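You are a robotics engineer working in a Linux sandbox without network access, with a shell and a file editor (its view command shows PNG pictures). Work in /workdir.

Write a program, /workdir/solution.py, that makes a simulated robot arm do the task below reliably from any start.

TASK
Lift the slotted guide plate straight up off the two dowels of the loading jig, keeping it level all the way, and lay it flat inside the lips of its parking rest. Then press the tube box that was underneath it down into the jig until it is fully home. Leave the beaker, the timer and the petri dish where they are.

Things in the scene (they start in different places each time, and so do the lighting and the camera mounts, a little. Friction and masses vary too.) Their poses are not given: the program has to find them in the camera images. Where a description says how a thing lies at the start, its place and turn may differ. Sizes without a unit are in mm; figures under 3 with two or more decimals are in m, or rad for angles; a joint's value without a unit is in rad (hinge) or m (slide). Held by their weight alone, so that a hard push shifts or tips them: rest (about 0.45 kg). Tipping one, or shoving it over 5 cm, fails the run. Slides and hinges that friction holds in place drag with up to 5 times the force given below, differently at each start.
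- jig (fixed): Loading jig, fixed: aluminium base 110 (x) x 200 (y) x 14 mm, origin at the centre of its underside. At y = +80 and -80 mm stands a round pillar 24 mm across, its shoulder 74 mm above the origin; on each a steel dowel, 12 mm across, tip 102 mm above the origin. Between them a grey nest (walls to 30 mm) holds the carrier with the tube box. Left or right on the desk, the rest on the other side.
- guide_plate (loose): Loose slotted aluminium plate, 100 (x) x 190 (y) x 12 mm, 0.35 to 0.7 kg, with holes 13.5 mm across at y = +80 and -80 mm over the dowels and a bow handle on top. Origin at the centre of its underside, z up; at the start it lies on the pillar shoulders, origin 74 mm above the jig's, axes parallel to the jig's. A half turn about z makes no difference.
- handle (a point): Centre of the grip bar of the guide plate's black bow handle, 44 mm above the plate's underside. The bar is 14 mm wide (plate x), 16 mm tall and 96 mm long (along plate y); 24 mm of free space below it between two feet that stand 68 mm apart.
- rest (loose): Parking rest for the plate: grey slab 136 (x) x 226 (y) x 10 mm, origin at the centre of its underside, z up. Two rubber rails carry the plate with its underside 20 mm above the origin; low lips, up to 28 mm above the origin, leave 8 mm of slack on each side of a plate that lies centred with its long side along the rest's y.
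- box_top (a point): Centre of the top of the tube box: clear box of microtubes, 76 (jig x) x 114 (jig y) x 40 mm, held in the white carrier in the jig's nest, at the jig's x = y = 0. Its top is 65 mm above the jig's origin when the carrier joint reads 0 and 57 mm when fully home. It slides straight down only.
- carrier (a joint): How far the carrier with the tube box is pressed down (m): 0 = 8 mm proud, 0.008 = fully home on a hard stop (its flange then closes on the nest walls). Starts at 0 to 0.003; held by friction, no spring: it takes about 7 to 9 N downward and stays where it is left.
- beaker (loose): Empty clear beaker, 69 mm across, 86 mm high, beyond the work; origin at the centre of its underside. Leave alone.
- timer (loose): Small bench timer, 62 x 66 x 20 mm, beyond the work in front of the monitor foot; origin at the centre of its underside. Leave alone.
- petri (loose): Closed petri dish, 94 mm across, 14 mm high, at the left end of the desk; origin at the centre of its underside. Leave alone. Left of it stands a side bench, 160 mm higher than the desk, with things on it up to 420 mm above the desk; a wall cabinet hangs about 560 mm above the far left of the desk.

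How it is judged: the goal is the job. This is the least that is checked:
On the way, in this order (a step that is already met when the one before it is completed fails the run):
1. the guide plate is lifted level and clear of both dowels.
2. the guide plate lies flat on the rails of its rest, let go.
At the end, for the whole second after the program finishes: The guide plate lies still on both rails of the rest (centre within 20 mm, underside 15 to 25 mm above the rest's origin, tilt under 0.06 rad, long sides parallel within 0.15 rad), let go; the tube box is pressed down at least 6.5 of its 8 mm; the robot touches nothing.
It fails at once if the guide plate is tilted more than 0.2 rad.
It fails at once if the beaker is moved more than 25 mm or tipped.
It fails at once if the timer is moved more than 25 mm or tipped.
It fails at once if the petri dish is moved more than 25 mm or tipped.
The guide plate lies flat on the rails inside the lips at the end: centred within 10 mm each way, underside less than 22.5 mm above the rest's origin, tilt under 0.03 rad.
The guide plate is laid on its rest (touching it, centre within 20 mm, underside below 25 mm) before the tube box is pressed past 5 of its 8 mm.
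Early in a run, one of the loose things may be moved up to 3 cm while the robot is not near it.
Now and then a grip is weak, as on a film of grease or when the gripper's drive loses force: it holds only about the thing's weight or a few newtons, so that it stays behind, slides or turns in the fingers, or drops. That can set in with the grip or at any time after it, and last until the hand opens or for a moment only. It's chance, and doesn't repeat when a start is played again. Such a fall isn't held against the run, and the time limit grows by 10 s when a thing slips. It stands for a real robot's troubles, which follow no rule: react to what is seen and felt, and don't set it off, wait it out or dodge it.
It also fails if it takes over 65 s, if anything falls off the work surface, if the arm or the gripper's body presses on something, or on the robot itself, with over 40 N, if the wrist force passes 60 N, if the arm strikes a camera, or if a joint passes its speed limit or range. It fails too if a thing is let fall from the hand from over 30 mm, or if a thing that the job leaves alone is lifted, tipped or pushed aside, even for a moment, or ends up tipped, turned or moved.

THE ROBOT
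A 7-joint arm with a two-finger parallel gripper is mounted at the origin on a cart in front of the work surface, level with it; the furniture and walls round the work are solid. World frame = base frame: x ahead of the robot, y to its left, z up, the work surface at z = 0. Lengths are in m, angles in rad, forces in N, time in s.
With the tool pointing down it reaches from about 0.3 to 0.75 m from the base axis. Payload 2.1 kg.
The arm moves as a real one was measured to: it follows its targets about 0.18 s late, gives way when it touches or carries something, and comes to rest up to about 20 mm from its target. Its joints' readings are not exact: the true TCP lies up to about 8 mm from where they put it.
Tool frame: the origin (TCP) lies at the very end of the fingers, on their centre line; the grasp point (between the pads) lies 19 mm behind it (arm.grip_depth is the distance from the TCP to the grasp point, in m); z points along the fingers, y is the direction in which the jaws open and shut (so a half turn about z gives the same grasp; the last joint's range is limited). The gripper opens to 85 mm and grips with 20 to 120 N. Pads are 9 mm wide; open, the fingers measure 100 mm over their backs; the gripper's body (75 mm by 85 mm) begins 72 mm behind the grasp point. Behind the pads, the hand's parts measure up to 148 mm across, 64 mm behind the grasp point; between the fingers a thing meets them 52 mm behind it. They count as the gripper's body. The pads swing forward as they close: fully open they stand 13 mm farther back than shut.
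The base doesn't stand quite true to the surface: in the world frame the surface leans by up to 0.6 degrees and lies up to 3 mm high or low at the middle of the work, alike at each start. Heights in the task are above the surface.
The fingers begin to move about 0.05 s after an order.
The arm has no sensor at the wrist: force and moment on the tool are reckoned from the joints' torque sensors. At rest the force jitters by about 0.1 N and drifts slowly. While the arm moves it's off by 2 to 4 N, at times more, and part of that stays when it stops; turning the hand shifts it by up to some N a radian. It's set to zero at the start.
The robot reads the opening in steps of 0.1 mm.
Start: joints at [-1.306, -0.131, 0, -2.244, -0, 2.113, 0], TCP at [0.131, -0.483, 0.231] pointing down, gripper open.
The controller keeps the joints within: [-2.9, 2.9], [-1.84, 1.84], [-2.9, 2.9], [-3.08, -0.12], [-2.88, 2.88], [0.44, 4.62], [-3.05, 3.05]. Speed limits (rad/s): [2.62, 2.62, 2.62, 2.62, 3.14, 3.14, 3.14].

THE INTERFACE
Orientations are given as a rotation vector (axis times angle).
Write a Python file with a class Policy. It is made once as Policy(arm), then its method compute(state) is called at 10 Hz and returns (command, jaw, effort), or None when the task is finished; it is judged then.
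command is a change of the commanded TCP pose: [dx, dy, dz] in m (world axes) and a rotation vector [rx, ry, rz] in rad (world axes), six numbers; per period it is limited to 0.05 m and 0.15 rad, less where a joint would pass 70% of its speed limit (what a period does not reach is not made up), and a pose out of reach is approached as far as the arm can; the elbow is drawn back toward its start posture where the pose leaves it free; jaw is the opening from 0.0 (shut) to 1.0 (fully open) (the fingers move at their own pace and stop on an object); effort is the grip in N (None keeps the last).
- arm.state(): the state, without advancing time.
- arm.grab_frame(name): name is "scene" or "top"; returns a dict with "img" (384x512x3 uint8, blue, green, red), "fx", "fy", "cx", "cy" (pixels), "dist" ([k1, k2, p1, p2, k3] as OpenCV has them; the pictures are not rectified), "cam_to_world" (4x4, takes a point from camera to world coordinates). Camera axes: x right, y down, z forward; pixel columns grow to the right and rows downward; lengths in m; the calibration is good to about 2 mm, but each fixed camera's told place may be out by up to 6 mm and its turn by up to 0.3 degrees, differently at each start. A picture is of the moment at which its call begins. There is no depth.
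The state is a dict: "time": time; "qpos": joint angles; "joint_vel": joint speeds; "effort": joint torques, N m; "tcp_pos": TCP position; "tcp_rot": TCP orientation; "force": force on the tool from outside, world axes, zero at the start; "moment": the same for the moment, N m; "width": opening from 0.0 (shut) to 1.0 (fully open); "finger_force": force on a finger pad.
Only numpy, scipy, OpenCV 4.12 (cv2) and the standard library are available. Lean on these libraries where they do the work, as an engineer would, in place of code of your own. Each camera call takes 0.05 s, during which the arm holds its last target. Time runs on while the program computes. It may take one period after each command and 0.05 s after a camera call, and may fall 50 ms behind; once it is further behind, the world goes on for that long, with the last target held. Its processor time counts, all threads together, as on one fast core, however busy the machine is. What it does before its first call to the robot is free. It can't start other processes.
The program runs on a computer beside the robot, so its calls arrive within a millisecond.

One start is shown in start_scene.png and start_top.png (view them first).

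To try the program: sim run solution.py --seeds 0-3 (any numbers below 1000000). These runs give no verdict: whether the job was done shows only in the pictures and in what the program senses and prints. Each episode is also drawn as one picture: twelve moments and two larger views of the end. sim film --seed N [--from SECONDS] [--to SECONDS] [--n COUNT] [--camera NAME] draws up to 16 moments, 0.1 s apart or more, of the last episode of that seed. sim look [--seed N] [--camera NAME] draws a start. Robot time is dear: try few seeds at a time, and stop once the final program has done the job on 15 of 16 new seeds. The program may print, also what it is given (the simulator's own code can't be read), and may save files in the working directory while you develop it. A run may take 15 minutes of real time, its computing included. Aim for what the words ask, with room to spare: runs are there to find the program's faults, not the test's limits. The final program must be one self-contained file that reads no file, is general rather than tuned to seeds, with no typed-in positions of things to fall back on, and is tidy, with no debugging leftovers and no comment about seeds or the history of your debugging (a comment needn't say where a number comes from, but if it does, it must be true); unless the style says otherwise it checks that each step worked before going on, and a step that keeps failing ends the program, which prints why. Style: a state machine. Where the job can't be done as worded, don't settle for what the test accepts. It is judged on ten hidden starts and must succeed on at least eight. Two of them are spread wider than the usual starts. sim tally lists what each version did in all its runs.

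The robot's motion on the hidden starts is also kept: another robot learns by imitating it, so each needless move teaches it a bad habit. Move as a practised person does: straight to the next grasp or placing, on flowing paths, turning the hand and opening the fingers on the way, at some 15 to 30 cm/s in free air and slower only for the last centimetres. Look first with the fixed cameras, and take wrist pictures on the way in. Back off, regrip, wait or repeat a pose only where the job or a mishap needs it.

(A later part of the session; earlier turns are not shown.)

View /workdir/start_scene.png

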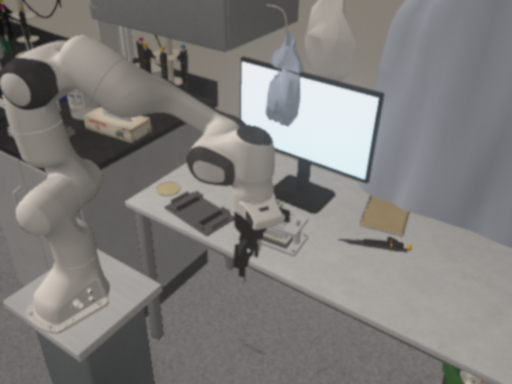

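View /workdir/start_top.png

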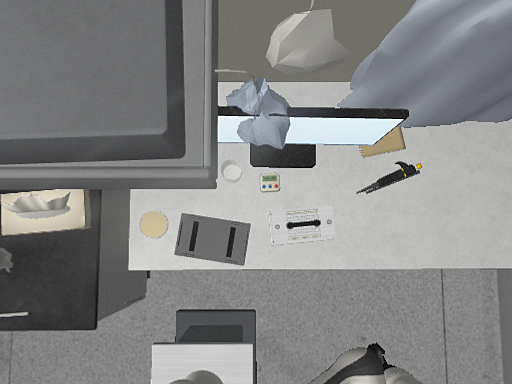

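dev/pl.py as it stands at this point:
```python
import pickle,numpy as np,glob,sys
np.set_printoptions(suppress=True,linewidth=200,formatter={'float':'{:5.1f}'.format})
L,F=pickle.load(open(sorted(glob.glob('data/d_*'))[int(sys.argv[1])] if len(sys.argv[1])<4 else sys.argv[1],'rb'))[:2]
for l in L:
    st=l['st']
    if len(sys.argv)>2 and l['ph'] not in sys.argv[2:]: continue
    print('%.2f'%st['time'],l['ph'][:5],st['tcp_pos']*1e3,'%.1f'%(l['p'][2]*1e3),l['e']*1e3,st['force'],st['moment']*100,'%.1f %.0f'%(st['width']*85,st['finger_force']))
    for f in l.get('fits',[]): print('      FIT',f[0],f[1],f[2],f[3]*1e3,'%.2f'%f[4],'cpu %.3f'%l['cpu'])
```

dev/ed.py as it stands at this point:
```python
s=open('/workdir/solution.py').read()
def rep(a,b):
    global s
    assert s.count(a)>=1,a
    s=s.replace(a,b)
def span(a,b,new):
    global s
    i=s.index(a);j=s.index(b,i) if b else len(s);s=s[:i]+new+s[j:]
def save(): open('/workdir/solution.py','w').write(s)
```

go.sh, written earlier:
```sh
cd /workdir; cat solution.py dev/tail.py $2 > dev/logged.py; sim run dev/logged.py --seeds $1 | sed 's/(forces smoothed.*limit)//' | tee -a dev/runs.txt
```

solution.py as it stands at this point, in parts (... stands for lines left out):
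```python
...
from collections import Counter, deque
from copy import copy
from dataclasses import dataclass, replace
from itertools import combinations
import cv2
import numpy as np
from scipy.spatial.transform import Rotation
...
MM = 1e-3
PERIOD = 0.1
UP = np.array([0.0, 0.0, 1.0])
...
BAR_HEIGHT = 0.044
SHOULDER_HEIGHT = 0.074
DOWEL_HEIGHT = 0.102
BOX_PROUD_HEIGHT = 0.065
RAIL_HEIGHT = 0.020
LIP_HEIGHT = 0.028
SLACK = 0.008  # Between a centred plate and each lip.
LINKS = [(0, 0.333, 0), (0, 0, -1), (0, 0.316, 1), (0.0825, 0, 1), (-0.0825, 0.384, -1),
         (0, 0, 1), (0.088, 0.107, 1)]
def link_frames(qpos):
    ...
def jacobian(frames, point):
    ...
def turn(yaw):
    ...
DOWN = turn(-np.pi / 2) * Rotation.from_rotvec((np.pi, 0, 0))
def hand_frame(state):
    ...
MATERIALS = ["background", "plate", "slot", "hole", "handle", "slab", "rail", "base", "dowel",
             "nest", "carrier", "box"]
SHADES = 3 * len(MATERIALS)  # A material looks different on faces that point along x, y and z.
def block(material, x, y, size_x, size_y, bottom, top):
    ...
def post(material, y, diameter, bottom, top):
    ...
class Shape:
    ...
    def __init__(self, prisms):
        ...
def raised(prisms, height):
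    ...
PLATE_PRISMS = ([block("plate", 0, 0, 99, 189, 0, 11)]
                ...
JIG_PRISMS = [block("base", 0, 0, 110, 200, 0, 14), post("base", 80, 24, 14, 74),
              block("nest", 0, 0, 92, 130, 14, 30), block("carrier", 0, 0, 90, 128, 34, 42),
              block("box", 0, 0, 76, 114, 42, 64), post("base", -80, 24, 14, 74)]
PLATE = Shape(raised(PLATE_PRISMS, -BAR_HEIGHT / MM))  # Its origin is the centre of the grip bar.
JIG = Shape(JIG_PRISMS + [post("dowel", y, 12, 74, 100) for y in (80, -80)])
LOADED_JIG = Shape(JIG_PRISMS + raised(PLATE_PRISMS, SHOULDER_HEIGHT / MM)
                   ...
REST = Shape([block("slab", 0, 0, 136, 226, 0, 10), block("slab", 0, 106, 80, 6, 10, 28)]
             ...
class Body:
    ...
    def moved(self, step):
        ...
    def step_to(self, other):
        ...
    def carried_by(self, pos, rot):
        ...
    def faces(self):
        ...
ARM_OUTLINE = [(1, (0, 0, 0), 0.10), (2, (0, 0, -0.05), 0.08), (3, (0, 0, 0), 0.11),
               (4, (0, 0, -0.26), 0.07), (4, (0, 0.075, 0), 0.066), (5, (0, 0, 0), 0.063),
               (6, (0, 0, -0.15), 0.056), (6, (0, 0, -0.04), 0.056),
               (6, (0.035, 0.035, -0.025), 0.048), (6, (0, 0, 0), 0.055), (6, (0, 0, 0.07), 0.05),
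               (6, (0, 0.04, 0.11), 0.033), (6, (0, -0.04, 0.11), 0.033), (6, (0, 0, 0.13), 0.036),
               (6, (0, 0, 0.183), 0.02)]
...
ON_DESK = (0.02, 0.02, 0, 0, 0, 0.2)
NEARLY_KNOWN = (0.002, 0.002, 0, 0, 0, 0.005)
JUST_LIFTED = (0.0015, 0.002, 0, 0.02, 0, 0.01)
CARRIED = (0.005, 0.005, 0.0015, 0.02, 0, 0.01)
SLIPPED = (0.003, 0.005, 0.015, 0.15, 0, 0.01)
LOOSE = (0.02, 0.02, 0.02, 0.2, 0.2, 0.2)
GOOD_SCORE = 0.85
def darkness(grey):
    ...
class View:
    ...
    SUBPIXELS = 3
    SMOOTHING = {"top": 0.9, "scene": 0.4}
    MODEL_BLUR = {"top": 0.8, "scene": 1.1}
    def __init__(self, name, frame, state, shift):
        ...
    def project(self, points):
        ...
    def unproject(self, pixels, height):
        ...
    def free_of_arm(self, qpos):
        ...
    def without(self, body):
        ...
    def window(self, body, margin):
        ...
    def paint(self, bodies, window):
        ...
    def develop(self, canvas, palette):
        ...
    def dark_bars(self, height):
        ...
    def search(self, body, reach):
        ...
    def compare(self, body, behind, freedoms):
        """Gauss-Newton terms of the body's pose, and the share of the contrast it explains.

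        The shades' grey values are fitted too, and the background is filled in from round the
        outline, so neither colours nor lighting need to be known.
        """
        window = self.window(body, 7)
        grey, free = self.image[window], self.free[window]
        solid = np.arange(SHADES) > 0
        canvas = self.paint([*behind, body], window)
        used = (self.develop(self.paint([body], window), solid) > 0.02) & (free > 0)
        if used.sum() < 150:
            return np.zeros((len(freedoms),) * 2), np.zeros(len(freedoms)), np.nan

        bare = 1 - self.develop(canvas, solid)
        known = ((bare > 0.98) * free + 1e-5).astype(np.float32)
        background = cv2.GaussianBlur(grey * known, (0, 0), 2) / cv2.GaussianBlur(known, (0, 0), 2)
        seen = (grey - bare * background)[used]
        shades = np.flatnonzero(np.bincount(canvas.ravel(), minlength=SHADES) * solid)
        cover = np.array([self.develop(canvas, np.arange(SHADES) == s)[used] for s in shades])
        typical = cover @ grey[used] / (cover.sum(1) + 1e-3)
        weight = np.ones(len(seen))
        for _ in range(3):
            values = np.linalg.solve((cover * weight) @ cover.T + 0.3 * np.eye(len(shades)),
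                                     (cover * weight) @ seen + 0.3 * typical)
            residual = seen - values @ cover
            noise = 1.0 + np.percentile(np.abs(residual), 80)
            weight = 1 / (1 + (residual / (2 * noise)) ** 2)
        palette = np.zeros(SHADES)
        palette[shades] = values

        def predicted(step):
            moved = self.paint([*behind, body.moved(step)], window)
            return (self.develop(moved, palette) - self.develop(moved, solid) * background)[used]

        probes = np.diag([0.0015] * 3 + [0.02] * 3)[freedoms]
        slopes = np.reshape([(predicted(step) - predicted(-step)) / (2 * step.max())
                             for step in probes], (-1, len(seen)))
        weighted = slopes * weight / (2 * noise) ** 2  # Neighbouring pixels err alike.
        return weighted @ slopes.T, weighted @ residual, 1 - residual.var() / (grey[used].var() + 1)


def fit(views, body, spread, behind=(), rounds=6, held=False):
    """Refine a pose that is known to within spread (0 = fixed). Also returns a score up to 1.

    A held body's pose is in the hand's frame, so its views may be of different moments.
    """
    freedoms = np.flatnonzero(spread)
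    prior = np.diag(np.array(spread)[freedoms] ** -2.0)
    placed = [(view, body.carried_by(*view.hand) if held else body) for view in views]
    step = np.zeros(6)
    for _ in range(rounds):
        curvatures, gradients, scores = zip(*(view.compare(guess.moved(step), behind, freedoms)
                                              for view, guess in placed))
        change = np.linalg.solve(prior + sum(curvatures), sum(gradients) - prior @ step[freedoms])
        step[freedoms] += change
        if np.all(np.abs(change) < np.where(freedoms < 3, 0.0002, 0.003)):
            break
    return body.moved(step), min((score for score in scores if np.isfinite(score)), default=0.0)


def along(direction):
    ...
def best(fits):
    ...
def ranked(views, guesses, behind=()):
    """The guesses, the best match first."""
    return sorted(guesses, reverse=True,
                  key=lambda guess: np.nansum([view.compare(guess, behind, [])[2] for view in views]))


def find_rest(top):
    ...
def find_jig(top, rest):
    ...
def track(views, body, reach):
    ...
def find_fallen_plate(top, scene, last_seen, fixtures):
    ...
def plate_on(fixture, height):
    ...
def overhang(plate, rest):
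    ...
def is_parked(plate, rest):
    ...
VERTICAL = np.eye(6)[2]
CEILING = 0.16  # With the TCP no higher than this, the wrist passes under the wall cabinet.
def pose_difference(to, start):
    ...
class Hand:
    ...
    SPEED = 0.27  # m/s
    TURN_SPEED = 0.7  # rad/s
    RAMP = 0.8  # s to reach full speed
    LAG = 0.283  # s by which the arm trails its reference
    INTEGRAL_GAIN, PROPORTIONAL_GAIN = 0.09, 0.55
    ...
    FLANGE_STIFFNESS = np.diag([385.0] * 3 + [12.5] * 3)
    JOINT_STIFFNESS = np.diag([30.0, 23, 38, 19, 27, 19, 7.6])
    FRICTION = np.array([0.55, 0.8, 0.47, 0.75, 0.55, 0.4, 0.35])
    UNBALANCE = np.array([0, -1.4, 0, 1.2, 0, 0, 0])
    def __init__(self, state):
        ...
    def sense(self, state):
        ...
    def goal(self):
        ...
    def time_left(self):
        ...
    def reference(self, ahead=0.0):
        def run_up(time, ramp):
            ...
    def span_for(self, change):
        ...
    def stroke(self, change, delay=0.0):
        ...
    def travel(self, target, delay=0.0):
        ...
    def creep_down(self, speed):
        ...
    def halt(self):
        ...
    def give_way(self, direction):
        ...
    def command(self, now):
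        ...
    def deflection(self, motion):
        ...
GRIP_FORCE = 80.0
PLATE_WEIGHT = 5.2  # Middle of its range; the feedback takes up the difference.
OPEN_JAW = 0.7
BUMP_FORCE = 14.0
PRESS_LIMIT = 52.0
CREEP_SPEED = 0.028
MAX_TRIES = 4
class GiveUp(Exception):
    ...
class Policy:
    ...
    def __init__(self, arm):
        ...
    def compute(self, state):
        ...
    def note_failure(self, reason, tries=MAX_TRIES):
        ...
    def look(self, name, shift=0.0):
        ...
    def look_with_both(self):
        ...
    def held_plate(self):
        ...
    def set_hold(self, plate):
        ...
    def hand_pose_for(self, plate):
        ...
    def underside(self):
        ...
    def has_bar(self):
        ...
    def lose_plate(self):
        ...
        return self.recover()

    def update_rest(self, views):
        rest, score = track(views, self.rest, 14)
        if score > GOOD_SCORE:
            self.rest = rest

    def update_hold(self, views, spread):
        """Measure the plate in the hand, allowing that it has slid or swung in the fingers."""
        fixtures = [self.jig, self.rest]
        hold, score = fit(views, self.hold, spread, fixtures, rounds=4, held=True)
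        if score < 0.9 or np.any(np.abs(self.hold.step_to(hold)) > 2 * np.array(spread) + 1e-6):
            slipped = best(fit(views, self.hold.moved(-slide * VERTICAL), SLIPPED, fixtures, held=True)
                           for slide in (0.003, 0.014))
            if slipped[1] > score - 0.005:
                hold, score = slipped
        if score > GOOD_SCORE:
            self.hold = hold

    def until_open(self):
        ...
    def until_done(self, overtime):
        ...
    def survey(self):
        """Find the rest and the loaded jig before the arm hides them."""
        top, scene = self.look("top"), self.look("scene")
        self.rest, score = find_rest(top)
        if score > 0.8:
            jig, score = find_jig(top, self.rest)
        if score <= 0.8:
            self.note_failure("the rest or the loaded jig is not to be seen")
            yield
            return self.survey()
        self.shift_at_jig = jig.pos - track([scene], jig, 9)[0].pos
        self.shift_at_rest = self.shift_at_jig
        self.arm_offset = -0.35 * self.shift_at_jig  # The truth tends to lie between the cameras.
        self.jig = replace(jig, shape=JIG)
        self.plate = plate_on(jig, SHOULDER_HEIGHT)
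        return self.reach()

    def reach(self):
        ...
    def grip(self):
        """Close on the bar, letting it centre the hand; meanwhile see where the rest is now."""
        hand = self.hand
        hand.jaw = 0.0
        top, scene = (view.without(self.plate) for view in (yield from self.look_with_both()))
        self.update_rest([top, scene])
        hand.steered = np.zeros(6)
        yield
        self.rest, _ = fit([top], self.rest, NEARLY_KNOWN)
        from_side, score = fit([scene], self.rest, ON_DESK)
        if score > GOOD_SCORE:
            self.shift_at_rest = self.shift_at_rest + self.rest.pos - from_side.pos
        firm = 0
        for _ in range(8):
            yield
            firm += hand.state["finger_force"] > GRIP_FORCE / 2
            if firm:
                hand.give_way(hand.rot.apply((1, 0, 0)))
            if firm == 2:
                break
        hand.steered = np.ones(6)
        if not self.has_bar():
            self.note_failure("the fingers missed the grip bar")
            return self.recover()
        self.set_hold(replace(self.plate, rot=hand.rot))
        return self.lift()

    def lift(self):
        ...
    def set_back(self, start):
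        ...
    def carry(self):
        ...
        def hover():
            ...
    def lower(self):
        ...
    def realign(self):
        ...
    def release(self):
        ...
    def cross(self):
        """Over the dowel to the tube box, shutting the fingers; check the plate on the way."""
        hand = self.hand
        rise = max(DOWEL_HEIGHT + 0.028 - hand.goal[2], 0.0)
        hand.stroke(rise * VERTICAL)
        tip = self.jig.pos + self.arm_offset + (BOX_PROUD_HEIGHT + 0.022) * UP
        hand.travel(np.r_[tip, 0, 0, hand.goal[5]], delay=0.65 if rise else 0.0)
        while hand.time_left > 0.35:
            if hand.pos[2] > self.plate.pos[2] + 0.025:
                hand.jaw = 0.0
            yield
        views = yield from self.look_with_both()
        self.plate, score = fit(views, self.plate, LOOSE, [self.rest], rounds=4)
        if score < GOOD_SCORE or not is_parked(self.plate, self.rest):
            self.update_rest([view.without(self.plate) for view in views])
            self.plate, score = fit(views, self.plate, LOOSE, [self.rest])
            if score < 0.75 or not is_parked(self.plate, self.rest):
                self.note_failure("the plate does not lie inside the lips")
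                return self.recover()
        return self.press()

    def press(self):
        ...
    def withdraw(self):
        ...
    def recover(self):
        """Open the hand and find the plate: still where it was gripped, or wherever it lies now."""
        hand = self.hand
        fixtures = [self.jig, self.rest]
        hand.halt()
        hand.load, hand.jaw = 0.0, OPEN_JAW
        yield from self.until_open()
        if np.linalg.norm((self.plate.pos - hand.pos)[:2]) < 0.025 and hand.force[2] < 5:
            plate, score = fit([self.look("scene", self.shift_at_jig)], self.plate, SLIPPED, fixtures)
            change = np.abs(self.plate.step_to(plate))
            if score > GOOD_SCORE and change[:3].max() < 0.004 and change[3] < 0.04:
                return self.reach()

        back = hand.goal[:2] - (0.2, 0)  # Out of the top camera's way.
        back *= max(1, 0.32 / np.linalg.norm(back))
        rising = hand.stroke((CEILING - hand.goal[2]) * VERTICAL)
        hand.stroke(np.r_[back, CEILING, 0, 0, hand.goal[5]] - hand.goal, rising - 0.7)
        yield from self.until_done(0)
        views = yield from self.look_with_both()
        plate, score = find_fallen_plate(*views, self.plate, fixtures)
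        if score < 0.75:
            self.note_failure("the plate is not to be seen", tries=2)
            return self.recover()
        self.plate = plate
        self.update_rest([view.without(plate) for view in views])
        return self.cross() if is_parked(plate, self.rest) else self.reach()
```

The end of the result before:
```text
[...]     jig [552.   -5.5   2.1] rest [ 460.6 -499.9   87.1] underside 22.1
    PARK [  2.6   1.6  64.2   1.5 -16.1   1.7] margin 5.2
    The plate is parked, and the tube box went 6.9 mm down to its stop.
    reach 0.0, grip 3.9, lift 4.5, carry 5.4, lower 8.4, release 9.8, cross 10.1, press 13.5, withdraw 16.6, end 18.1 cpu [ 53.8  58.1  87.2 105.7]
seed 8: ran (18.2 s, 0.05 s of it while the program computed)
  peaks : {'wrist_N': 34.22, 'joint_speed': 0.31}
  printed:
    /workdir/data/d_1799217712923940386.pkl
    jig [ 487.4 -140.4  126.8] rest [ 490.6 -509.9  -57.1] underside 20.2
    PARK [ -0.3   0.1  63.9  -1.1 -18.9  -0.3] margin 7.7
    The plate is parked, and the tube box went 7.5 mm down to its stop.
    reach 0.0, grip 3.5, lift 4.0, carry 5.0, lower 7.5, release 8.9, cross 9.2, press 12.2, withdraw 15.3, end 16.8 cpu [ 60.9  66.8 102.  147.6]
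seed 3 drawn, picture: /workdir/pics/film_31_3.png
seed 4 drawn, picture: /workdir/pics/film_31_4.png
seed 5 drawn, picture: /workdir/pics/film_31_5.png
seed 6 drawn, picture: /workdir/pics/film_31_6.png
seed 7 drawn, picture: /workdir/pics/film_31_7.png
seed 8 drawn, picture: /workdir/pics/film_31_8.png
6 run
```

```bash
cd /workdir; cat > dev/tv6.py <<'E'
import sys,pickle,glob;sys.path.insert(0,'.')
from solution import *
np.set_printoptions(suppress=True,linewidth=220,formatter={'float':'{:5.1f}'.format})
def over(v,bs,f,k=4):
    w=v.window(bs[-1],14);im=cv2.resize((f['img']*(.6+.4*v.free[...,None]))[w].astype('u1'),None,fx=4,fy=4,interpolation=cv2.INTER_CUBIC)
    v.SUBPIXELS=4;c=v.paint(bs,w);del v.SUBPIXELS
    e=(c!=np.roll(c,1,0))|(c!=np.roll(c,1,1));im[e]=im[e]//2+np.array([0,0,127],'u1')
    o=np.zeros((300,400,3),'u1');im=im[:300,:400];o[:im.shape[0],:im.shape[1]]=im;return o
def sheet(T,fn='pics/a.png'):
    while len(T)%4:T.append(T[0]*0)
    cv2.imwrite(fn,np.vstack([np.hstack(T[i:i+4]) for i in range(0,len(T),4)]))
B=lambda s,p:Body(s,p[:3],Rotation.from_rotvec(p[3:]))
if __name__=='__main__':
  T=[]
  for fn in sorted(glob.glob('data/d_*'))[1:]:
    L,F=pickle.load(open(fn,'rb'));l=L[-1];rest=B(REST,l['rest']);jig=B(JIG,l['jig'])
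    V=lambda x:View(x[0],x[3],x[2],l['sr']*(x[0]=='scene'))
    p=l['plate'].copy();p[2:5]=.064,0,0;p=fit([V(F[-2])],B(PLATE,p),ON_DESK,[rest])[0]
    rl=[x for x in L if x['ph']=='release'][0];pos,rot=hand_frame(rl['st']);true=Body(PLATE,rot.inv().apply(p.pos-pos),rot.inv()*p.rot)
    h0=B(PLATE,[x for x in L if x['ph']=='lift'][-2]['hold']);h1=B(PLATE,[x for x in L if x['ph']=='carry'][0]['hold']);h2=B(PLATE,l['hold'])
    fs=[x for x in F if x[1]=='carry'];vs=[V(x) for x in fs];a,s=fit(vs[:1],h1,(.01,.01,0,0,0,.01),[jig,rest],held=True)
    b=fit(vs,h1,(.004,.004,.0025,.02,0,.01),[jig,rest],rounds=8,held=True)[0]
    print(rest.pos[:2]*1e3,*[true.step_to(h)[[0,1,2,5]]*1e3 for h in(h0,h1,h2,a,b)],'%.2f'%s,rl['e'][:2]*1e3)
    T.append(over(vs[0],[true.carried_by(*vs[0].hand)],fs[0][3]))
  sheet(T)
E
python3 dev/tv6.py
```

View /workdir/pics/a.png

```text
[495.6 -37.9] [  6.0   5.9  -0.6   7.3] [  5.4   4.7  -0.6 -11.2] [  1.5   1.4  -1.1 -14.2] [  0.5   1.1  -0.6  -1.2] [  0.5   1.0   0.2  -3.5] 0.98 [  1.3  -0.5]
[475.4 -385.7] [ -4.2  -2.0   0.5   9.1] [ -4.9  -2.2   0.5 -13.2] [ -2.9  -1.0   1.0 -16.8] [ -4.9  -2.2   0.5 -13.2] [ -2.4  -0.6   1.1   1.3] 0.00 [ -1.2   0.5]
[517.9 -73.2] [  1.4   3.9  -0.4   5.5] [  1.2   3.3  -0.4  -6.9] [  1.2   1.2  -0.1 -12.7] [  1.0   0.8  -0.4  -2.8] [  1.1   0.6   0.9  -4.5] 0.97 [ -2.9   0.1]
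[537.7 -380.6] [ -3.2  -2.6   1.5   2.1] [ -3.8  -1.9   1.4   3.3] [ -2.2  -1.1   2.4   7.1] [ -3.8  -1.9   1.4   3.3] [ -2.3  -1.2   2.5   7.6] 0.00 [  0.2  -0.6]
[531.5 -136.0] [  3.4   2.4  -0.4   6.3] [  3.9   2.6  -0.4   6.6] [  1.7   2.0  -1.6  -4.5] [  0.9   1.6  -0.4   1.3] [  1.8   2.1  -1.8  -5.5] 0.92 [  0.9   0.7]
[472.7 -49.2] [  3.3   5.1  -1.5   8.2] [  2.7   5.4  -1.5  16.3] [  2.7   5.4  -1.5  16.3] [ -0.9   2.9  -1.5  10.6] [  1.5   3.4  -2.9   0.3] 0.82 [  0.9  -0.3]
[508.1 -439.3] [  1.4  -3.9   0.7  21.1] [  2.8   2.3  -4.6  12.7] [  3.4   2.5  -3.8  15.0] [  2.8   2.3  -4.6  12.7] [  3.2   2.4  -3.7  14.4] 0.00 [  0.4  -1.4]
[490.6 -509.9] [ -2.8  -0.8   1.4   3.2] [ -3.8   0.3   1.4  -2.4] [ -0.5   1.1   0.2  -1.5] [ -3.8   0.3   1.4  -2.4] [ -0.2   1.2  -0.1   0.2] 0.00 [  0.4  -0.6]
[460.6 -499.9] [ -7.1  -2.6   1.7   3.1] [ -9.0  -2.4   1.7  -0.9] [ -2.4  -0.1   2.1  -3.1] [ -9.0  -2.4   1.7  -0.9] [ -0.4   0.5   0.7  -1.9] 0.00 [ -0.5  -1.3]
```

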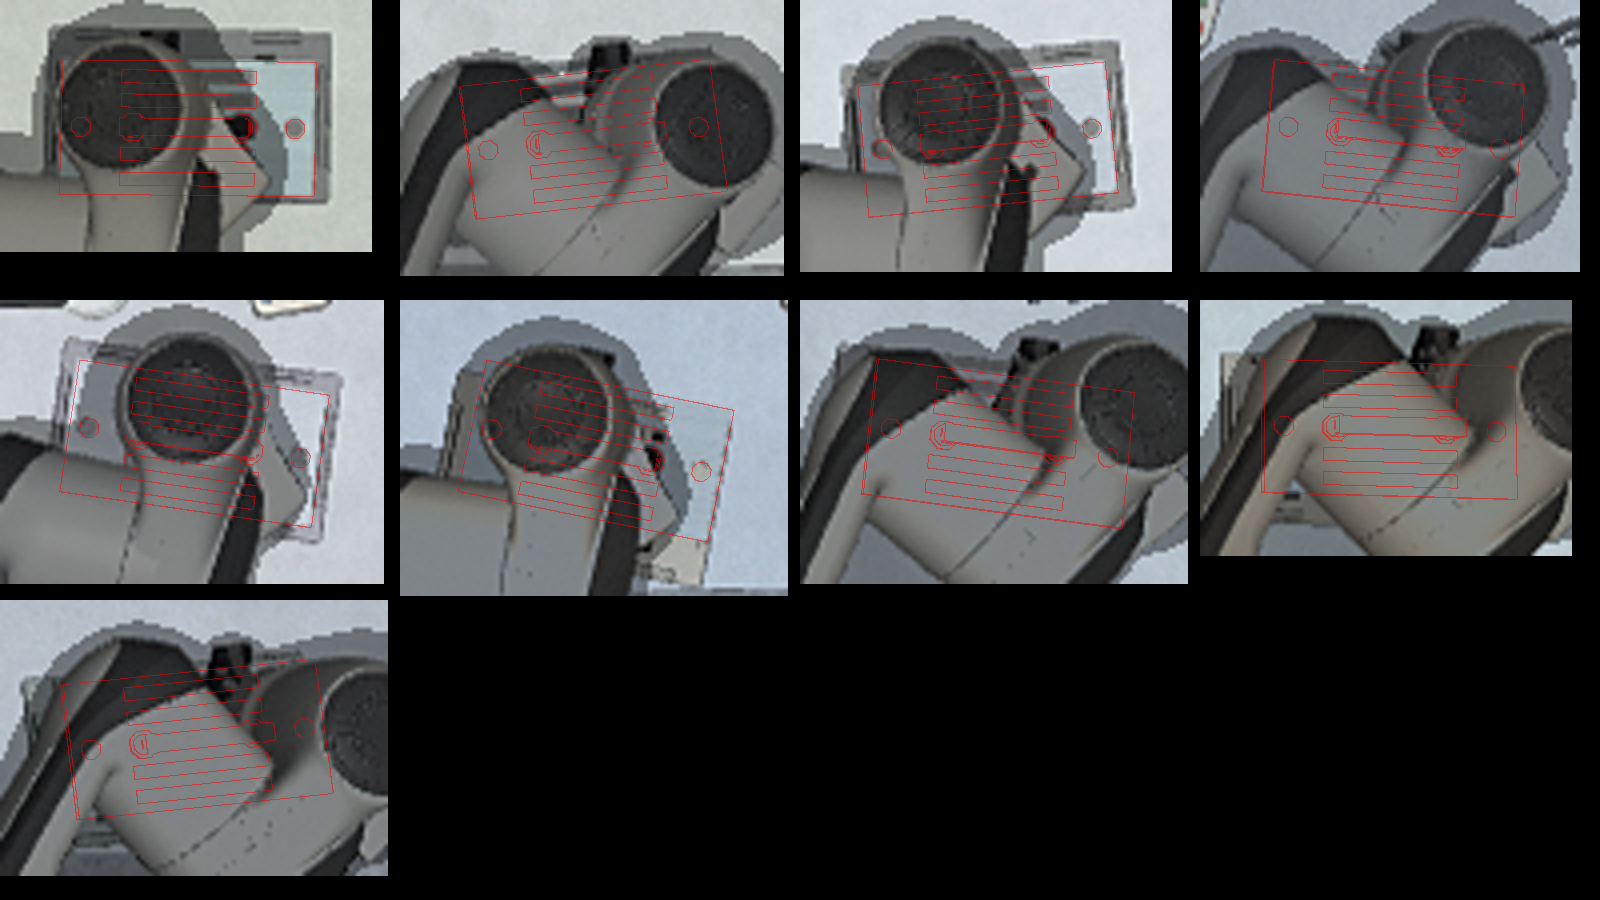

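```bash
cd /workdir; python3 dev/pl.py data/d_1799217681207068522.pkl | grep FIT;  python3 dev/pl.py data/d_1799217681204331455.pkl lower release press withdraw; cd dev; python3 - <<'E'
from ed import *
rep("and the share of the contrast it explains.","and the squared misfit and contrast.")
rep("np.zeros(len(freedoms)), np.nan","np.zeros(len(freedoms)), np.ones(2)")
rep("        return weighted @ slopes.T, weighted @ residual, 1 - residual.var() / (grey[used].var() + 1)","""        squares = len(seen) * np.array([residual.var(), grey[used].var()])
        return weighted @ slopes.T, weighted @ residual, squares


def score_of(squares):
    \"\"\"The share of the pictures' contrast that a model explains.\"\"\"
    misfit, contrast = sum(squares)
    return 1 - misfit / contrast""")
rep("curvatures, gradients, scores = zip(*(view.compare(guess.moved(step), behind, freedoms)\n","curvatures, gradients, squares = zip(*(view.compare(guess.moved(step), behind, freedoms)\n ")
rep("min((score for score in scores if np.isfinite(score)), default=0.0)","score_of(squares)")
rep("np.nansum([view.compare(guess, behind, [])[2] for view in views])","score_of(view.compare(guess, behind, [])[2] for view in views)")
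span("        top, scene = (view.without(self.plate) for view in (yield","        firm = 0",'''        views = yield from self.look_with_both()
        hand.steered = np.zeros(6)
        yield from self.take_stock(*views)
''')
rep("    def update_hold(",'''    def take_stock(self, top, scene):
        """Follow the rest if it was moved, and match the cameras at the rest and at the jig."""
        views = [view.without(self.plate) for view in (top, scene)]
        self.update_rest(views)
        if self.hold is not None:
            return
        yield
        shift = self.shift_at_rest
        self.rest, _ = fit(views[:1], self.rest, NEARLY_KNOWN)
        rest, score = fit(views[1:], self.rest, ON_DESK)
        if score > GOOD_SCORE:
            self.shift_at_rest = shift + self.rest.pos - rest.pos
        yield
        jig, score = track([scene], replace(self.jig, shape=LOADED_JIG), 6)
        if score > 0.8:
            self.shift_at_jig = shift + self.jig.pos - jig.pos

    def update_hold(''')
span("        self.shift_at_jig = jig.pos - track","        self.jig = replace",'''        clearer = max((jig, self.rest), key=lambda body: scene.free[scene.window(body, 0)].mean())
        self.shift_at_jig = self.shift_at_rest = clearer.pos - track([scene], clearer, 9)[0].pos
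        self.arm_offset = -0.35 * self.shift_at_jig  # The truth tends to lie between the cameras.
''')
save()
E
cat > t_drop.py <<'E'
def tamper(s,c):
    if not hasattr(s,'k'): s.k=0;s.frac=FR[int(abs(s.jig.pos[0])*1e3+.5)%len(FR)] if len(FR)>1 else FR[0]
    f=np.linalg.norm((s.hand.pos-s.jig.pos)[:2])/np.linalg.norm(s.rest.pos-s.jig.pos)
    if s.k==0 and s.ph=='carry' and f>s.frac: s.k=1;print('DROP at',round(f,2),s.hand.state['time'])
    if s.ph=='reach' and s.k>2 and s.k<100: s.k=100;print('found',s.plate.pos*1e3,s.plate.rot.as_rotvec()*1e3)
    if 0<s.k<3: s.k+=1;return c[0],.4,c[2]
    return c
Policy.tamper=tamper
E
cat > t_lip.py <<'E'
_uh=_P.update_hold
def uh(s,v,sp):
    _uh(s,v,sp)
    if sp is CARRIED and not hasattr(s,'k'):
        s.k=1;a=s.jig.pos[0]*3000;d=.014*np.array([np.cos(a),np.sin(a),0,0,0,0]);s.hold=s.hold.moved(d);print('BIAS',d*1e3)
Policy.update_hold=uh
E
cd ..; (echo "FR=[.45]"; cat dev/t_drop.py) > dev/t1.py; bash dev/go.sh 4-5 dev/t1.py; bash dev/go.sh 9-10 dev/t_lip.py
```

```text
      FIT rest 1 (0.02, 0.02, 0, 0, 0, 0.2) [  0.7  -0.4   0.0   0.0   0.0   1.1] 0.96 cpu 0.206
      FIT jig 1 (0.02, 0.02, 0, 0, 0, 0.2) [ -0.0  -0.0   0.0   0.0   0.0   1.7] 0.98 cpu 0.206
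      FIT jig 1 (0.02, 0.02, 0, 0, 0, 0.2) [  3.3  -3.3   0.0   0.0   0.0  47.3] 0.39 cpu 0.206
      FIT jig 1 (0.02, 0.02, 0, 0, 0, 0.2) [  1.6   3.3   0.0   0.0   0.0   2.8] 0.97 cpu 0.206
      FIT rest 2 (0.02, 0.02, 0, 0, 0, 0.2) [ -0.6   1.1   0.0   0.0   0.0   1.7] 0.92 cpu 0.094
      FIT rest 1 (0.002, 0.002, 0, 0, 0, 0.005) [ -0.3   0.2   0.0   0.0   0.0  -1.5] 0.97 cpu 0.043
      FIT rest 1 (0.02, 0.02, 0, 0, 0, 0.2) [  3.1   0.5   0.0   0.0   0.0   9.5] 0.95 cpu 0.043
      FIT plate 1 (0.0015, 0.002, 0, 0.02, 0, 0.01) [ -3.0   0.7   0.0   3.5   0.0 -16.2] 0.97 cpu 0.217
      FIT plate 1 (0.003, 0.005, 0.015, 0.15, 0, 0.01) [ -2.5   1.6   2.3   6.2   0.0 -13.5] 0.97 cpu 0.217
      FIT plate 1 (0.003, 0.005, 0.015, 0.15, 0, 0.01) [  1.6   6.2   8.8  10.1   0.0  -8.4] 0.97 cpu 0.217
      FIT plate 2 (0.005, 0.005, 0.0015, 0.02, 0, 0.01) [  0.6   0.2   0.8   6.9   0.0   2.3] 0.98 cpu 0.054
      FIT rest 1 (0.02, 0.02, 0, 0, 0, 0.2) [  1.8   0.8   0.0   0.0   0.0   6.0] 0.95 cpu 0.035
      FIT plate 2 (0.02, 0.02, 0.02, 0.2, 0.2, 0.2) [ -3.6  -2.3   3.5  -5.1 -14.4 -14.1] 0.98 cpu 0.111
7.45 lower [494.1 -65.4  97.2] 94.9 [  3.9   1.4  -0.8  -2.5  -3.2   2.0] [  1.4  -0.6  -6.8] [-12.8 -58.7 -21.7] 10.8 78
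      FIT rest 1 (0.02, 0.02, 0, 0, 0, 0.2) [  0.7   1.2   0.0   0.0   0.0 -10.1] 0.89 cpu 0.023
7.55 lower [494.8 -65.3  94.9] 89.0 [  3.2   1.3  -1.7  -1.3  -2.0   1.7] [  2.5   0.0  -6.1] [  3.8 -84.2 -16.6] 10.8 78
7.65 lower [495.8 -64.9  91.0] 90.2 [  2.1   0.9  -1.9   1.7   1.8   1.3] [  2.8  -0.5  -6.1] [-18.3 -85.9 -29.4] 10.8 78
7.75 lower [495.5 -64.1  85.1] 89.7 [  1.9   0.3  -3.1   2.6   3.6   1.4] [  2.6  -0.5  -6.0] [-15.4 -87.3 -26.1] 10.8 78
7.85 lower [492.6 -62.7  79.2] 89.7 [  2.6  -0.1  -2.1   1.3   2.3   1.3] [  2.9  -1.6  -7.9] [-52.5 -73.6 -48.5] 10.8 78
7.95 lower [488.1 -61.3  74.8] 87.8 [  2.9   0.4  -0.2   0.9  -0.6   0.2] [  2.1   0.6  -6.6] [ 22.2 -75.7  -3.7] 10.8 78
8.05 lower [483.7 -59.4  71.4] 86.4 [  1.6   1.0   2.4   0.7  -3.5  -0.9] [  2.9  -0.7  -6.4] [-14.4 -106.9 -32.8] 10.8 78
8.15 lower [479.6 -57.0  69.5] 84.2 [  0.1   1.2   3.7   1.1  -4.0  -1.4] [  2.9   0.2  -5.8] [ 19.1 -111.7 -14.7] 10.8 78
8.25 lower [475.9 -54.7  68.5] 81.0 [ -0.4   0.9   2.0   1.9  -2.6  -1.6] [  2.6   0.3  -6.3] [  9.6 -95.6 -19.0] 10.8 78
8.35 lower [472.9 -53.1  67.7] 77.0 [  0.3   0.2  -0.1   2.3  -0.6  -3.2] [  3.1  -0.2  -5.7] [ -0.2 -115.8 -31.2] 10.8 78
8.45 lower [471.0 -52.6  66.3] 72.2 [  1.7  -0.1  -1.5   2.5   0.9  -3.4] [  2.9   0.3  -6.4] [  7.1 -96.4 -21.3] 10.8 78
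8.55 lower [469.7 -53.0  64.8] 66.6 [  3.0   0.3  -2.8   2.7   2.3  -2.4] [  3.1   0.2  -6.0] [ 11.7 -114.7 -21.1] 10.8 78
8.65 lower [469.1 -53.7  63.7] 60.3 [  3.6   1.0  -4.4   3.1   3.9  -0.9] [  3.0  -0.2  -5.7] [ -2.9 -114.0 -29.4] 10.8 78
8.75 lower [469.6 -53.9  61.6] 56.7 [  3.1   1.2  -5.1   2.6   5.2  -0.2] [  2.1  -0.4  -5.5] [ -5.2 -71.6 -19.1] 10.8 78
8.85 lower [469.9 -53.4  57.1] 54.4 [  2.8   0.7  -3.5   0.9   5.2  -0.6] [  2.0  -1.1  -5.4] [-21.0 -80.6 -31.0] 10.8 78
8.95 lower [470.1 -52.5  51.2] 53.3 [  2.6  -0.2  -0.4  -1.5   2.5  -1.3] [  1.9  -0.1  -6.9] [ -9.0 -61.4 -20.6] 10.8 78
9.05 lower [470.5 -51.8  46.0] 52.3 [  2.2  -0.8   2.1  -3.6  -0.7  -1.7] [  2.4   0.5  -6.0] [ 22.2 -98.0 -11.0] 10.8 78
9.15 lower [471.4 -52.1  44.5] 48.8 [  1.3  -0.6   0.7  -3.8  -0.9  -1.3] [  2.2   0.6  -2.9] [ 41.6 -105.6  -7.5] 10.8 79
9.25 lower [472.0 -52.3  44.6] 43.9 [  0.8  -0.3  -2.1  -3.2  -0.5  -1.2] [  2.7   0.1  -3.0] [ 20.6 -123.0 -19.5] 10.8 79
9.35 relea [471.8 -52.4  44.3] 45.3 [  0.9  -0.3   0.0  -2.8  -1.1  -1.4] [  0.2   0.4   1.6] [ 34.9 -69.5 -24.8] 10.8 79
9.45 relea [471.9 -52.4  44.2] 45.4 [  0.8  -0.3   0.1  -2.2  -0.8  -1.7] [ -0.0   0.0   2.5] [ 23.8 -64.5 -25.2] 10.8 80
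9.55 relea [471.7 -52.4  43.8] 45.5 [  1.0  -0.3   0.5  -2.1  -1.5  -1.8] [  2.3  -0.3   0.8] [ -8.6 -102.1 -30.0] 16.8 0
12.80 press [527.3 -475.0  92.6] 86.8 [ -1.1  -0.9   3.4  -0.9  -6.1   1.0] [  2.1  -1.0   1.3] [-12.2 -93.9 -27.5] 0.0 0
      FIT plate 2 (0.02, 0.02, 0.02, 0.2, 0.2, 0.2) [ -2.9  -5.2   0.7  -4.9  -8.3 -15.2] 0.96 cpu 0.066
12.95 press [527.4 -475.0  87.6] 83.3 [ -1.1  -1.1   2.7  -1.2  -7.6   0.6] [  2.9  -0.4  -0.0] [-17.9 -100.1 -35.5] 0.0 0
13.05 press [528.0 -475.8  86.8] 80.3 [ -1.7  -0.4   0.5   1.0  -5.6   0.7] [  2.4  -0.2   0.0] [-14.2 -71.3 -24.8] 0.0 0
13.15 press [528.6 -476.7  85.4] 78.3 [ -2.3   0.6  -1.4   3.0  -2.8   1.3] [  1.9  -1.3  -0.3] [-47.1 -55.8 -40.3] 0.0 0
13.25 press [528.3 -476.9  82.7] 76.5 [ -2.1   0.8  -1.8   2.8  -1.4   2.1] [  2.7  -1.2   0.1] [-37.5 -87.9 -42.3] 0.0 0
13.35 press [527.5 -476.2  79.3] 74.3 [ -1.2   0.0  -1.2   0.5  -1.1   2.9] [  2.7  -1.1   0.1] [-40.4 -88.9 -45.8] 0.0 0
13.45 press [526.7 -475.1  76.5] 71.6 [ -0.5  -1.1  -1.2  -2.1  -0.7   3.4] [  2.0  -1.1  -0.6] [-41.5 -57.3 -38.4] 0.0 0
13.55 press [526.5 -474.2  74.4] 68.8 [ -0.2  -2.0  -1.9  -3.9   0.5   3.5] [  2.0  -0.3  -0.6] [-22.7 -56.0 -26.7] 0.0 0
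13.65 press [526.5 -473.9  72.6] 66.0 [ -0.2  -2.3  -2.9  -3.8   1.2   2.4] [  2.5  -0.5   0.3] [-18.4 -84.8 -31.3] 0.0 0
13.75 press [526.6 -474.1  70.5] 63.2 [ -0.3  -2.0  -3.6  -2.9   1.0   0.6] [  2.9  -1.2   0.1] [-39.7 -88.1 -45.7] 0.0 0
13.85 press [526.5 -474.4  67.8] 60.4 [ -0.3  -1.7  -3.7  -2.4   0.5  -0.8] [  3.1  -1.0   0.3] [-36.7 -103.1 -46.7] 0.0 0
13.95 press [526.4 -474.6  64.6] 57.6 [ -0.1  -1.5  -3.3  -2.4  -0.0  -1.8] [  1.9  -0.6   1.2] [-11.2 -80.6 -25.6] 0.0 0
14.05 press [526.4 -474.8  62.9] 53.8 [ -0.2  -1.4  -4.4  -2.5   0.3  -2.5] [  2.5  -0.5   4.2] [  5.1 -89.1 -35.4] -0.0 1
14.15 press [526.4 -474.8  62.8] 49.9 [ -0.2  -1.4  -7.1  -2.8   0.6  -3.2] [  1.1   0.7   7.5] [ 27.4 -58.5 -29.3] -0.0 4
14.25 press [526.4 -474.7  62.8] 46.0 [ -0.2  -1.4  -9.4  -3.2   0.7  -3.9] [  1.1   0.7   8.7] [ 31.0 -51.6 -26.3] 0.0 4
14.35 press [526.4 -474.7  62.7] 42.0 [ -0.1  -1.4  -9.3  -3.6   0.9  -4.2] [  0.9   0.9   8.7] [ 25.3 -38.4 -27.6] 0.0 4
14.45 press [526.4 -474.7  62.6] 38.0 [ -0.1  -1.5  -9.2  -4.1   1.0  -4.3] [  0.7   0.7  10.3] [ 24.8 -36.4 -26.8] 0.0 5
14.55 press [526.3 -474.6  62.3] 34.0 [ -0.0  -1.5  -8.9  -4.7   1.0  -4.2] [  1.4   0.0  10.9] [  2.1 -52.9 -26.3] -0.0 5
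14.65 press [526.2 -474.6  61.2] 30.0 [  0.0  -1.6  -7.8  -5.2   1.1  -4.2] [  2.1   0.3  11.2] [ 10.6 -62.1 -19.7] -0.0 5
14.75 press [526.2 -474.6  59.0] 26.0 [  0.0  -1.6  -5.6  -5.7   1.0  -4.2] [  2.0  -1.0  12.3] [-20.7 -81.2 -37.8] -0.0 6
14.85 press [526.4 -474.6  56.5] 22.0 [ -0.1  -1.6  -3.1  -5.9   1.2  -4.1] [ -1.7   3.0  25.9] [120.3  24.0 -13.2] 0.0 13
14.95 press [526.3 -474.6  56.5] 18.0 [ -0.1  -1.6  -3.1  -5.9   1.2  -4.1] [ -1.1   2.5  21.8] [ 99.1  -5.1 -14.4] 0.0 10
15.05 press [526.3 -474.6  56.5] 14.0 [ -0.0  -1.6  -3.1  -6.2   1.3  -4.0] [ -1.4   2.2  20.4] [ 89.9  -1.0 -13.7] 0.0 9
15.15 press [526.3 -474.5  56.4] 10.1 [ -0.0  -1.6  -3.0  -6.6   1.4  -4.0] [ -1.4   2.3  22.3] [ 87.4   6.6 -13.6] 0.0 10
15.25 press [526.2 -474.5  56.3] 6.1 [  0.0  -1.7  -2.9  -7.1   1.6  -3.9] [ -1.8   2.4  24.8] [ 96.2  12.0  -8.0] 0.0 12
15.35 press [526.2 -474.5  56.2] 2.1 [  0.1  -1.7  -2.8  -7.5   1.8  -3.8] [ -1.6   2.6  26.4] [ 99.7  15.3  -9.0] 0.0 13
15.45 press [526.2 -474.4  56.1] -1.9 [  0.1  -1.7  -2.7  -7.9   1.9  -3.8] [ -1.7   2.8  28.2] [106.1  22.5  -8.9] 0.0 14
15.55 press [526.1 -474.4  56.1] -4.3 [  0.1  -1.8  -2.7  -8.2   2.0  -3.7] [ -1.9   3.0  30.4] [112.6  27.8 -10.3] 0.0 15
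15.65 press [526.1 -474.4  56.0] -6.8 [  0.2  -1.8  -2.6  -8.6   2.2  -3.6] [ -2.0   3.2  32.0] [119.7  32.4 -10.0] 0.0 15
15.75 press [526.1 -474.4  55.9] -9.2 [  0.2  -1.8  -2.5  -8.9   2.3  -3.6] [ -2.4   3.1  33.4] [121.9  36.9 -10.6] 0.0 16
15.85 press [526.1 -474.3  55.9] -11.6 [  0.2  -1.8  -2.5  -9.1   2.4  -3.5] [ -2.2   3.3  34.5] [129.7  36.8  -6.9] 0.0 17
15.95 press [526.0 -474.3  55.8] -14.1 [  0.2  -1.9  -2.4  -9.4   2.5  -3.5] [ -2.5   3.4  35.6] [131.2  43.0  -4.9] 0.0 17
16.05 press [526.0 -474.3  55.8] -16.5 [  0.3  -1.9  -2.4  -9.6   2.5  -3.4] [ -2.5   3.3  36.8] [129.3  42.8  -7.8] 0.0 18
16.15 press [526.0 -474.3  55.7] -18.9 [  0.3  -1.9  -2.3  -9.9   2.6  -3.4] [ -2.6   3.1  38.1] [127.5  44.3  -8.4] 0.0 18
16.25 press [525.9 -474.2  55.6] -21.4 [  0.3  -1.9  -2.2 -10.2   2.6  -3.4] [ -2.4   3.2  39.0] [127.0  41.2 -11.9] 0.0 19
16.35 press [525.9 -474.2  55.6] -23.8 [  0.3  -1.9  -2.2 -10.4   2.7  -3.3] [ -2.3   3.1  40.2] [126.7  40.7 -12.7] 0.0 20
16.45 press [525.9 -474.2  55.5] -26.2 [  0.4  -2.0  -2.1 -10.7   2.8  -3.3] [ -2.2   3.2  41.4] [126.9  36.2 -14.9] 0.0 20
16.55 press [525.9 -474.2  55.5] -4.1 [  0.4  -2.0  -2.1 -10.9   2.8  -3.2] [ -2.1   3.1  42.7] [126.9  30.9 -17.8] 0.0 21
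16.65 press [525.8 -474.2  55.4] 18.0 [  0.4  -2.0  -2.0 -11.2   2.9  -3.2] [ -1.9   3.5  43.6] [138.9  27.1 -12.5] 0.0 21
16.75 press [526.0 -474.3  55.9] 40.2 [  0.3  -1.9  -2.5 -10.4   3.1  -3.2] [ -0.5   1.4  32.0] [ 69.6 -23.7 -20.8] 0.0 15
16.85 press [526.2 -474.5  56.3] 57.9 [  0.1  -1.7  -2.9  -8.9   2.8  -3.4] [  0.3   0.3  21.1] [ 32.1 -46.2 -21.3] 0.0 10
16.95 withd [526.4 -474.7  56.8] 61.9 [ -0.1  -1.5   0.0  -7.0   2.5  -3.7] [  0.6   0.2  11.2] [ 20.6 -52.0 -22.0] 0.0 5
17.05 withd [526.5 -474.8  57.2] 64.1 [ -0.3  -1.3  -0.3  -5.5   2.0  -3.9] [  0.7  -0.2   3.9] [ -0.3 -41.6 -26.4] -0.0 1
17.15 withd [526.6 -474.8  57.2] 68.3 [ -0.3  -1.3  -0.4  -4.2   1.0  -3.1] [  1.3  -0.4   2.9] [ -4.7 -60.6 -27.9] -0.0 1
17.25 withd [526.6 -474.9  57.3] 74.8 [ -0.3  -1.3  -0.0  -3.5   0.5  -2.4] [  1.4   0.2   1.8] [  9.0 -63.5 -17.8] -0.0 0
17.35 withd [526.9 -475.2  57.8] 83.8 [ -0.7  -1.0   1.2  -2.9   1.1  -2.4] [  1.5   0.2   0.2] [  6.4 -62.8  -9.5] 0.0 0
17.45 withd [527.8 -475.9  60.3] 94.0 [ -1.6  -0.3   2.6  -2.9   1.2  -2.7] [  2.0  -0.9  -1.1] [-36.0 -54.7 -34.9] 0.0 0
17.55 withd [529.1 -476.9  65.9] 103.9 [ -2.8   0.8   3.4  -3.1   0.9  -3.1] [  1.8  -1.4  -0.6] [-47.9 -52.5 -40.6] 0.0 0
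17.65 withd [529.9 -477.8  74.6] 112.3 [ -3.6   1.6   3.1  -3.0   0.9  -3.1] [  2.5  -0.8  -0.6] [-29.9 -69.5 -34.7] 0.0 0
17.75 withd [530.0 -478.1  85.1] 118.2 [ -3.8   2.0   2.1  -2.5   1.3  -2.8] [  2.7  -0.5  -0.8] [-22.7 -63.3 -28.2] 0.0 0
17.85 withd [529.5 -477.9  96.0] 121.5 [ -3.3   1.8   0.7  -1.9   1.9  -2.3] [  2.9  -0.9  -0.6] [-37.1 -70.7 -40.0] 0.0 0
17.95 withd [528.8 -477.5 105.5] 122.7 [ -2.5   1.3  -0.5  -1.4   2.3  -1.9] [  2.4   0.3   0.6] [  8.7 -72.6 -10.8] 0.0 0
18.05 withd [528.2 -477.1 112.2] 122.7 [ -2.0   0.9  -1.1  -1.0   2.3  -1.8] [  1.8  -1.4   0.5] [-52.6 -50.1 -44.5] 0.0 0
18.15 withd [527.8 -476.9 115.6] 122.6 [ -1.6   0.7  -0.7  -0.7   2.0  -1.6] [  2.0  -1.2   0.5] [-40.0 -66.7 -41.8] 0.0 0
18.25 withd [527.7 -476.8 116.3] 122.9 [ -1.4   0.7   0.2  -0.5   1.6  -1.5] [  1.7  -1.1   0.3] [-34.0 -56.7 -33.8] 0.0 0
18.35 withd [527.6 -476.9 116.3] 123.0 [ -1.3   0.8   0.5  -0.2   1.2  -1.3] [  1.8  -0.4   0.6] [-14.0 -61.9 -22.4] 0.0 0
seed 4: ran (26.3 s, 0.9 s of it while the program computed)
  peaks : {'wrist_N': 28.91, 'joint_speed': 0.28}
  printed:
    /workdir/data/d_1799218079360084326.pkl
    DROP at 0.53 6.25
    Trying again at 6.5 s: the plate slipped out of the fingers.
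    found [ 535.1 -306.    66. ] [-237.5   34.1   75.9]
    jig [ 481.8 -115.6 -188.9] rest [ 508.5 -439.3 -149.3] underside 20.7
    PARK [  0.7   0.5  63.5  -3.7 -13.1  -1.7] margin 7.2
    The plate is parked, and the tube box went 6.4 mm down to its stop.
    reach 0.0, grip 3.5, lift 4.1, carry 5.0, recover 6.5, reach 8.4, grip 12.1, lift 12.7, carry 13.9, lower 15.9, release 17.4, cross 17.7, press 20.6, withdraw 23.4, end 24.9 cpu [  86.6   94.4  192.2 1654.5]
seed 5: ran (27.43 s, 1.13 s of it while the program computed)
  peaks : {'wrist_N': 38.7, 'joint_speed': 0.4}
  printed:
    /workdir/data/d_1799218079371259393.pkl
    DROP at 0.47 5.95
    Trying again at 6.2 s: the plate slipped out of the fingers.
    found [ 510.7 -227.5   61.9] [ 140.2   88.5 -159.1]
    jig [ 527.2 -476.1  -99.2] rest [ 472.2  -49.  -201.4] underside 16.9
    PARK [ -1.4  -2.   62.9   1.6 -11.3   1.7] margin 6.0
    The plate is parked, and the tube box went 6.0 mm down to its stop.
    reach 0.0, grip 3.1, lift 3.7, carry 4.6, recover 6.2, reach 8.1, grip 11.8, lift 12.4, carry 13.9, lower 15.9, release 17.3, cross 17.6, press 20.8, withdraw 24.5, end 26.0 cpu [ 176.4  185.3  388.8 2022.5]
seed 4 drawn, picture: /workdir/pics/film_33_4.png
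seed 5 drawn, picture: /workdir/pics/film_33_5.png
2 run
seed 9: ran (31.47 s, 0.88 s of it while the program computed)
  peaks : {'wrist_N': 21.8, 'joint_speed': 0.29}
  printed:
    /workdir/data/d_1799218137050471506.pkl
    BIAS [-5.5 12.9  0.   0.   0.   0. ]
    jig [ 541.  -369.4  123.3] rest [514.5 -30.9 184. ] underside 22.8
    Trying again at 11.6 s: the plate does not lie inside the lips.
    jig [ 541.  -369.4  123.3] rest [515.7 -29.7 185.1] underside 19.2
    PARK [ -2.3  -1.1  64.7   1.2 -17.7  -7.8] margin 5.0
    The plate is parked, and the tube box went 5.4 mm down to its stop.
    reach 0.0, grip 3.2, lift 3.8, carry 4.7, lower 7.0, release 8.6, cross 8.8, recover 11.6, reach 14.4, grip 18.4, lift 19.0, carry 20.3, lower 21.3, release 22.9, cross 23.2, press 26.0, withdraw 28.6, end 30.1 cpu [ 109.6  155.4  297.6 1476.5]
seed 10: ran (20.27 s, 0.12 s of it while the program computed)
  peaks : {'wrist_N': 33.28, 'joint_speed': 0.3}
  printed:
    /workdir/data/d_1799218136713636139.pkl
    BIAS [-13.9  -1.3   0.    0.    0.    0. ]
    Trying again at 9.1 s: the plate came down on a lip.
    jig [ 482.8  -29.7 -156.9] rest [ 588.2 -370.   148.5] underside 23.6
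    PARK [  3.8   1.6  64.8   2.8 -14.5  -5.1] margin 3.7
    The plate is parked, and the tube box went 6.1 mm down to its stop.
    reach 0.0, grip 3.7, lift 4.3, carry 5.2, lower 7.7, realign 9.1, lower 10.1, release 11.1, cross 11.4, press 14.3, withdraw 17.4, end 18.9 cpu [115.3 154.5 201.4 257.2]
seed 9 drawn, picture: /workdir/pics/film_35_9.png
seed 10 drawn, picture: /workdir/pics/film_35_10.png
2 run
```

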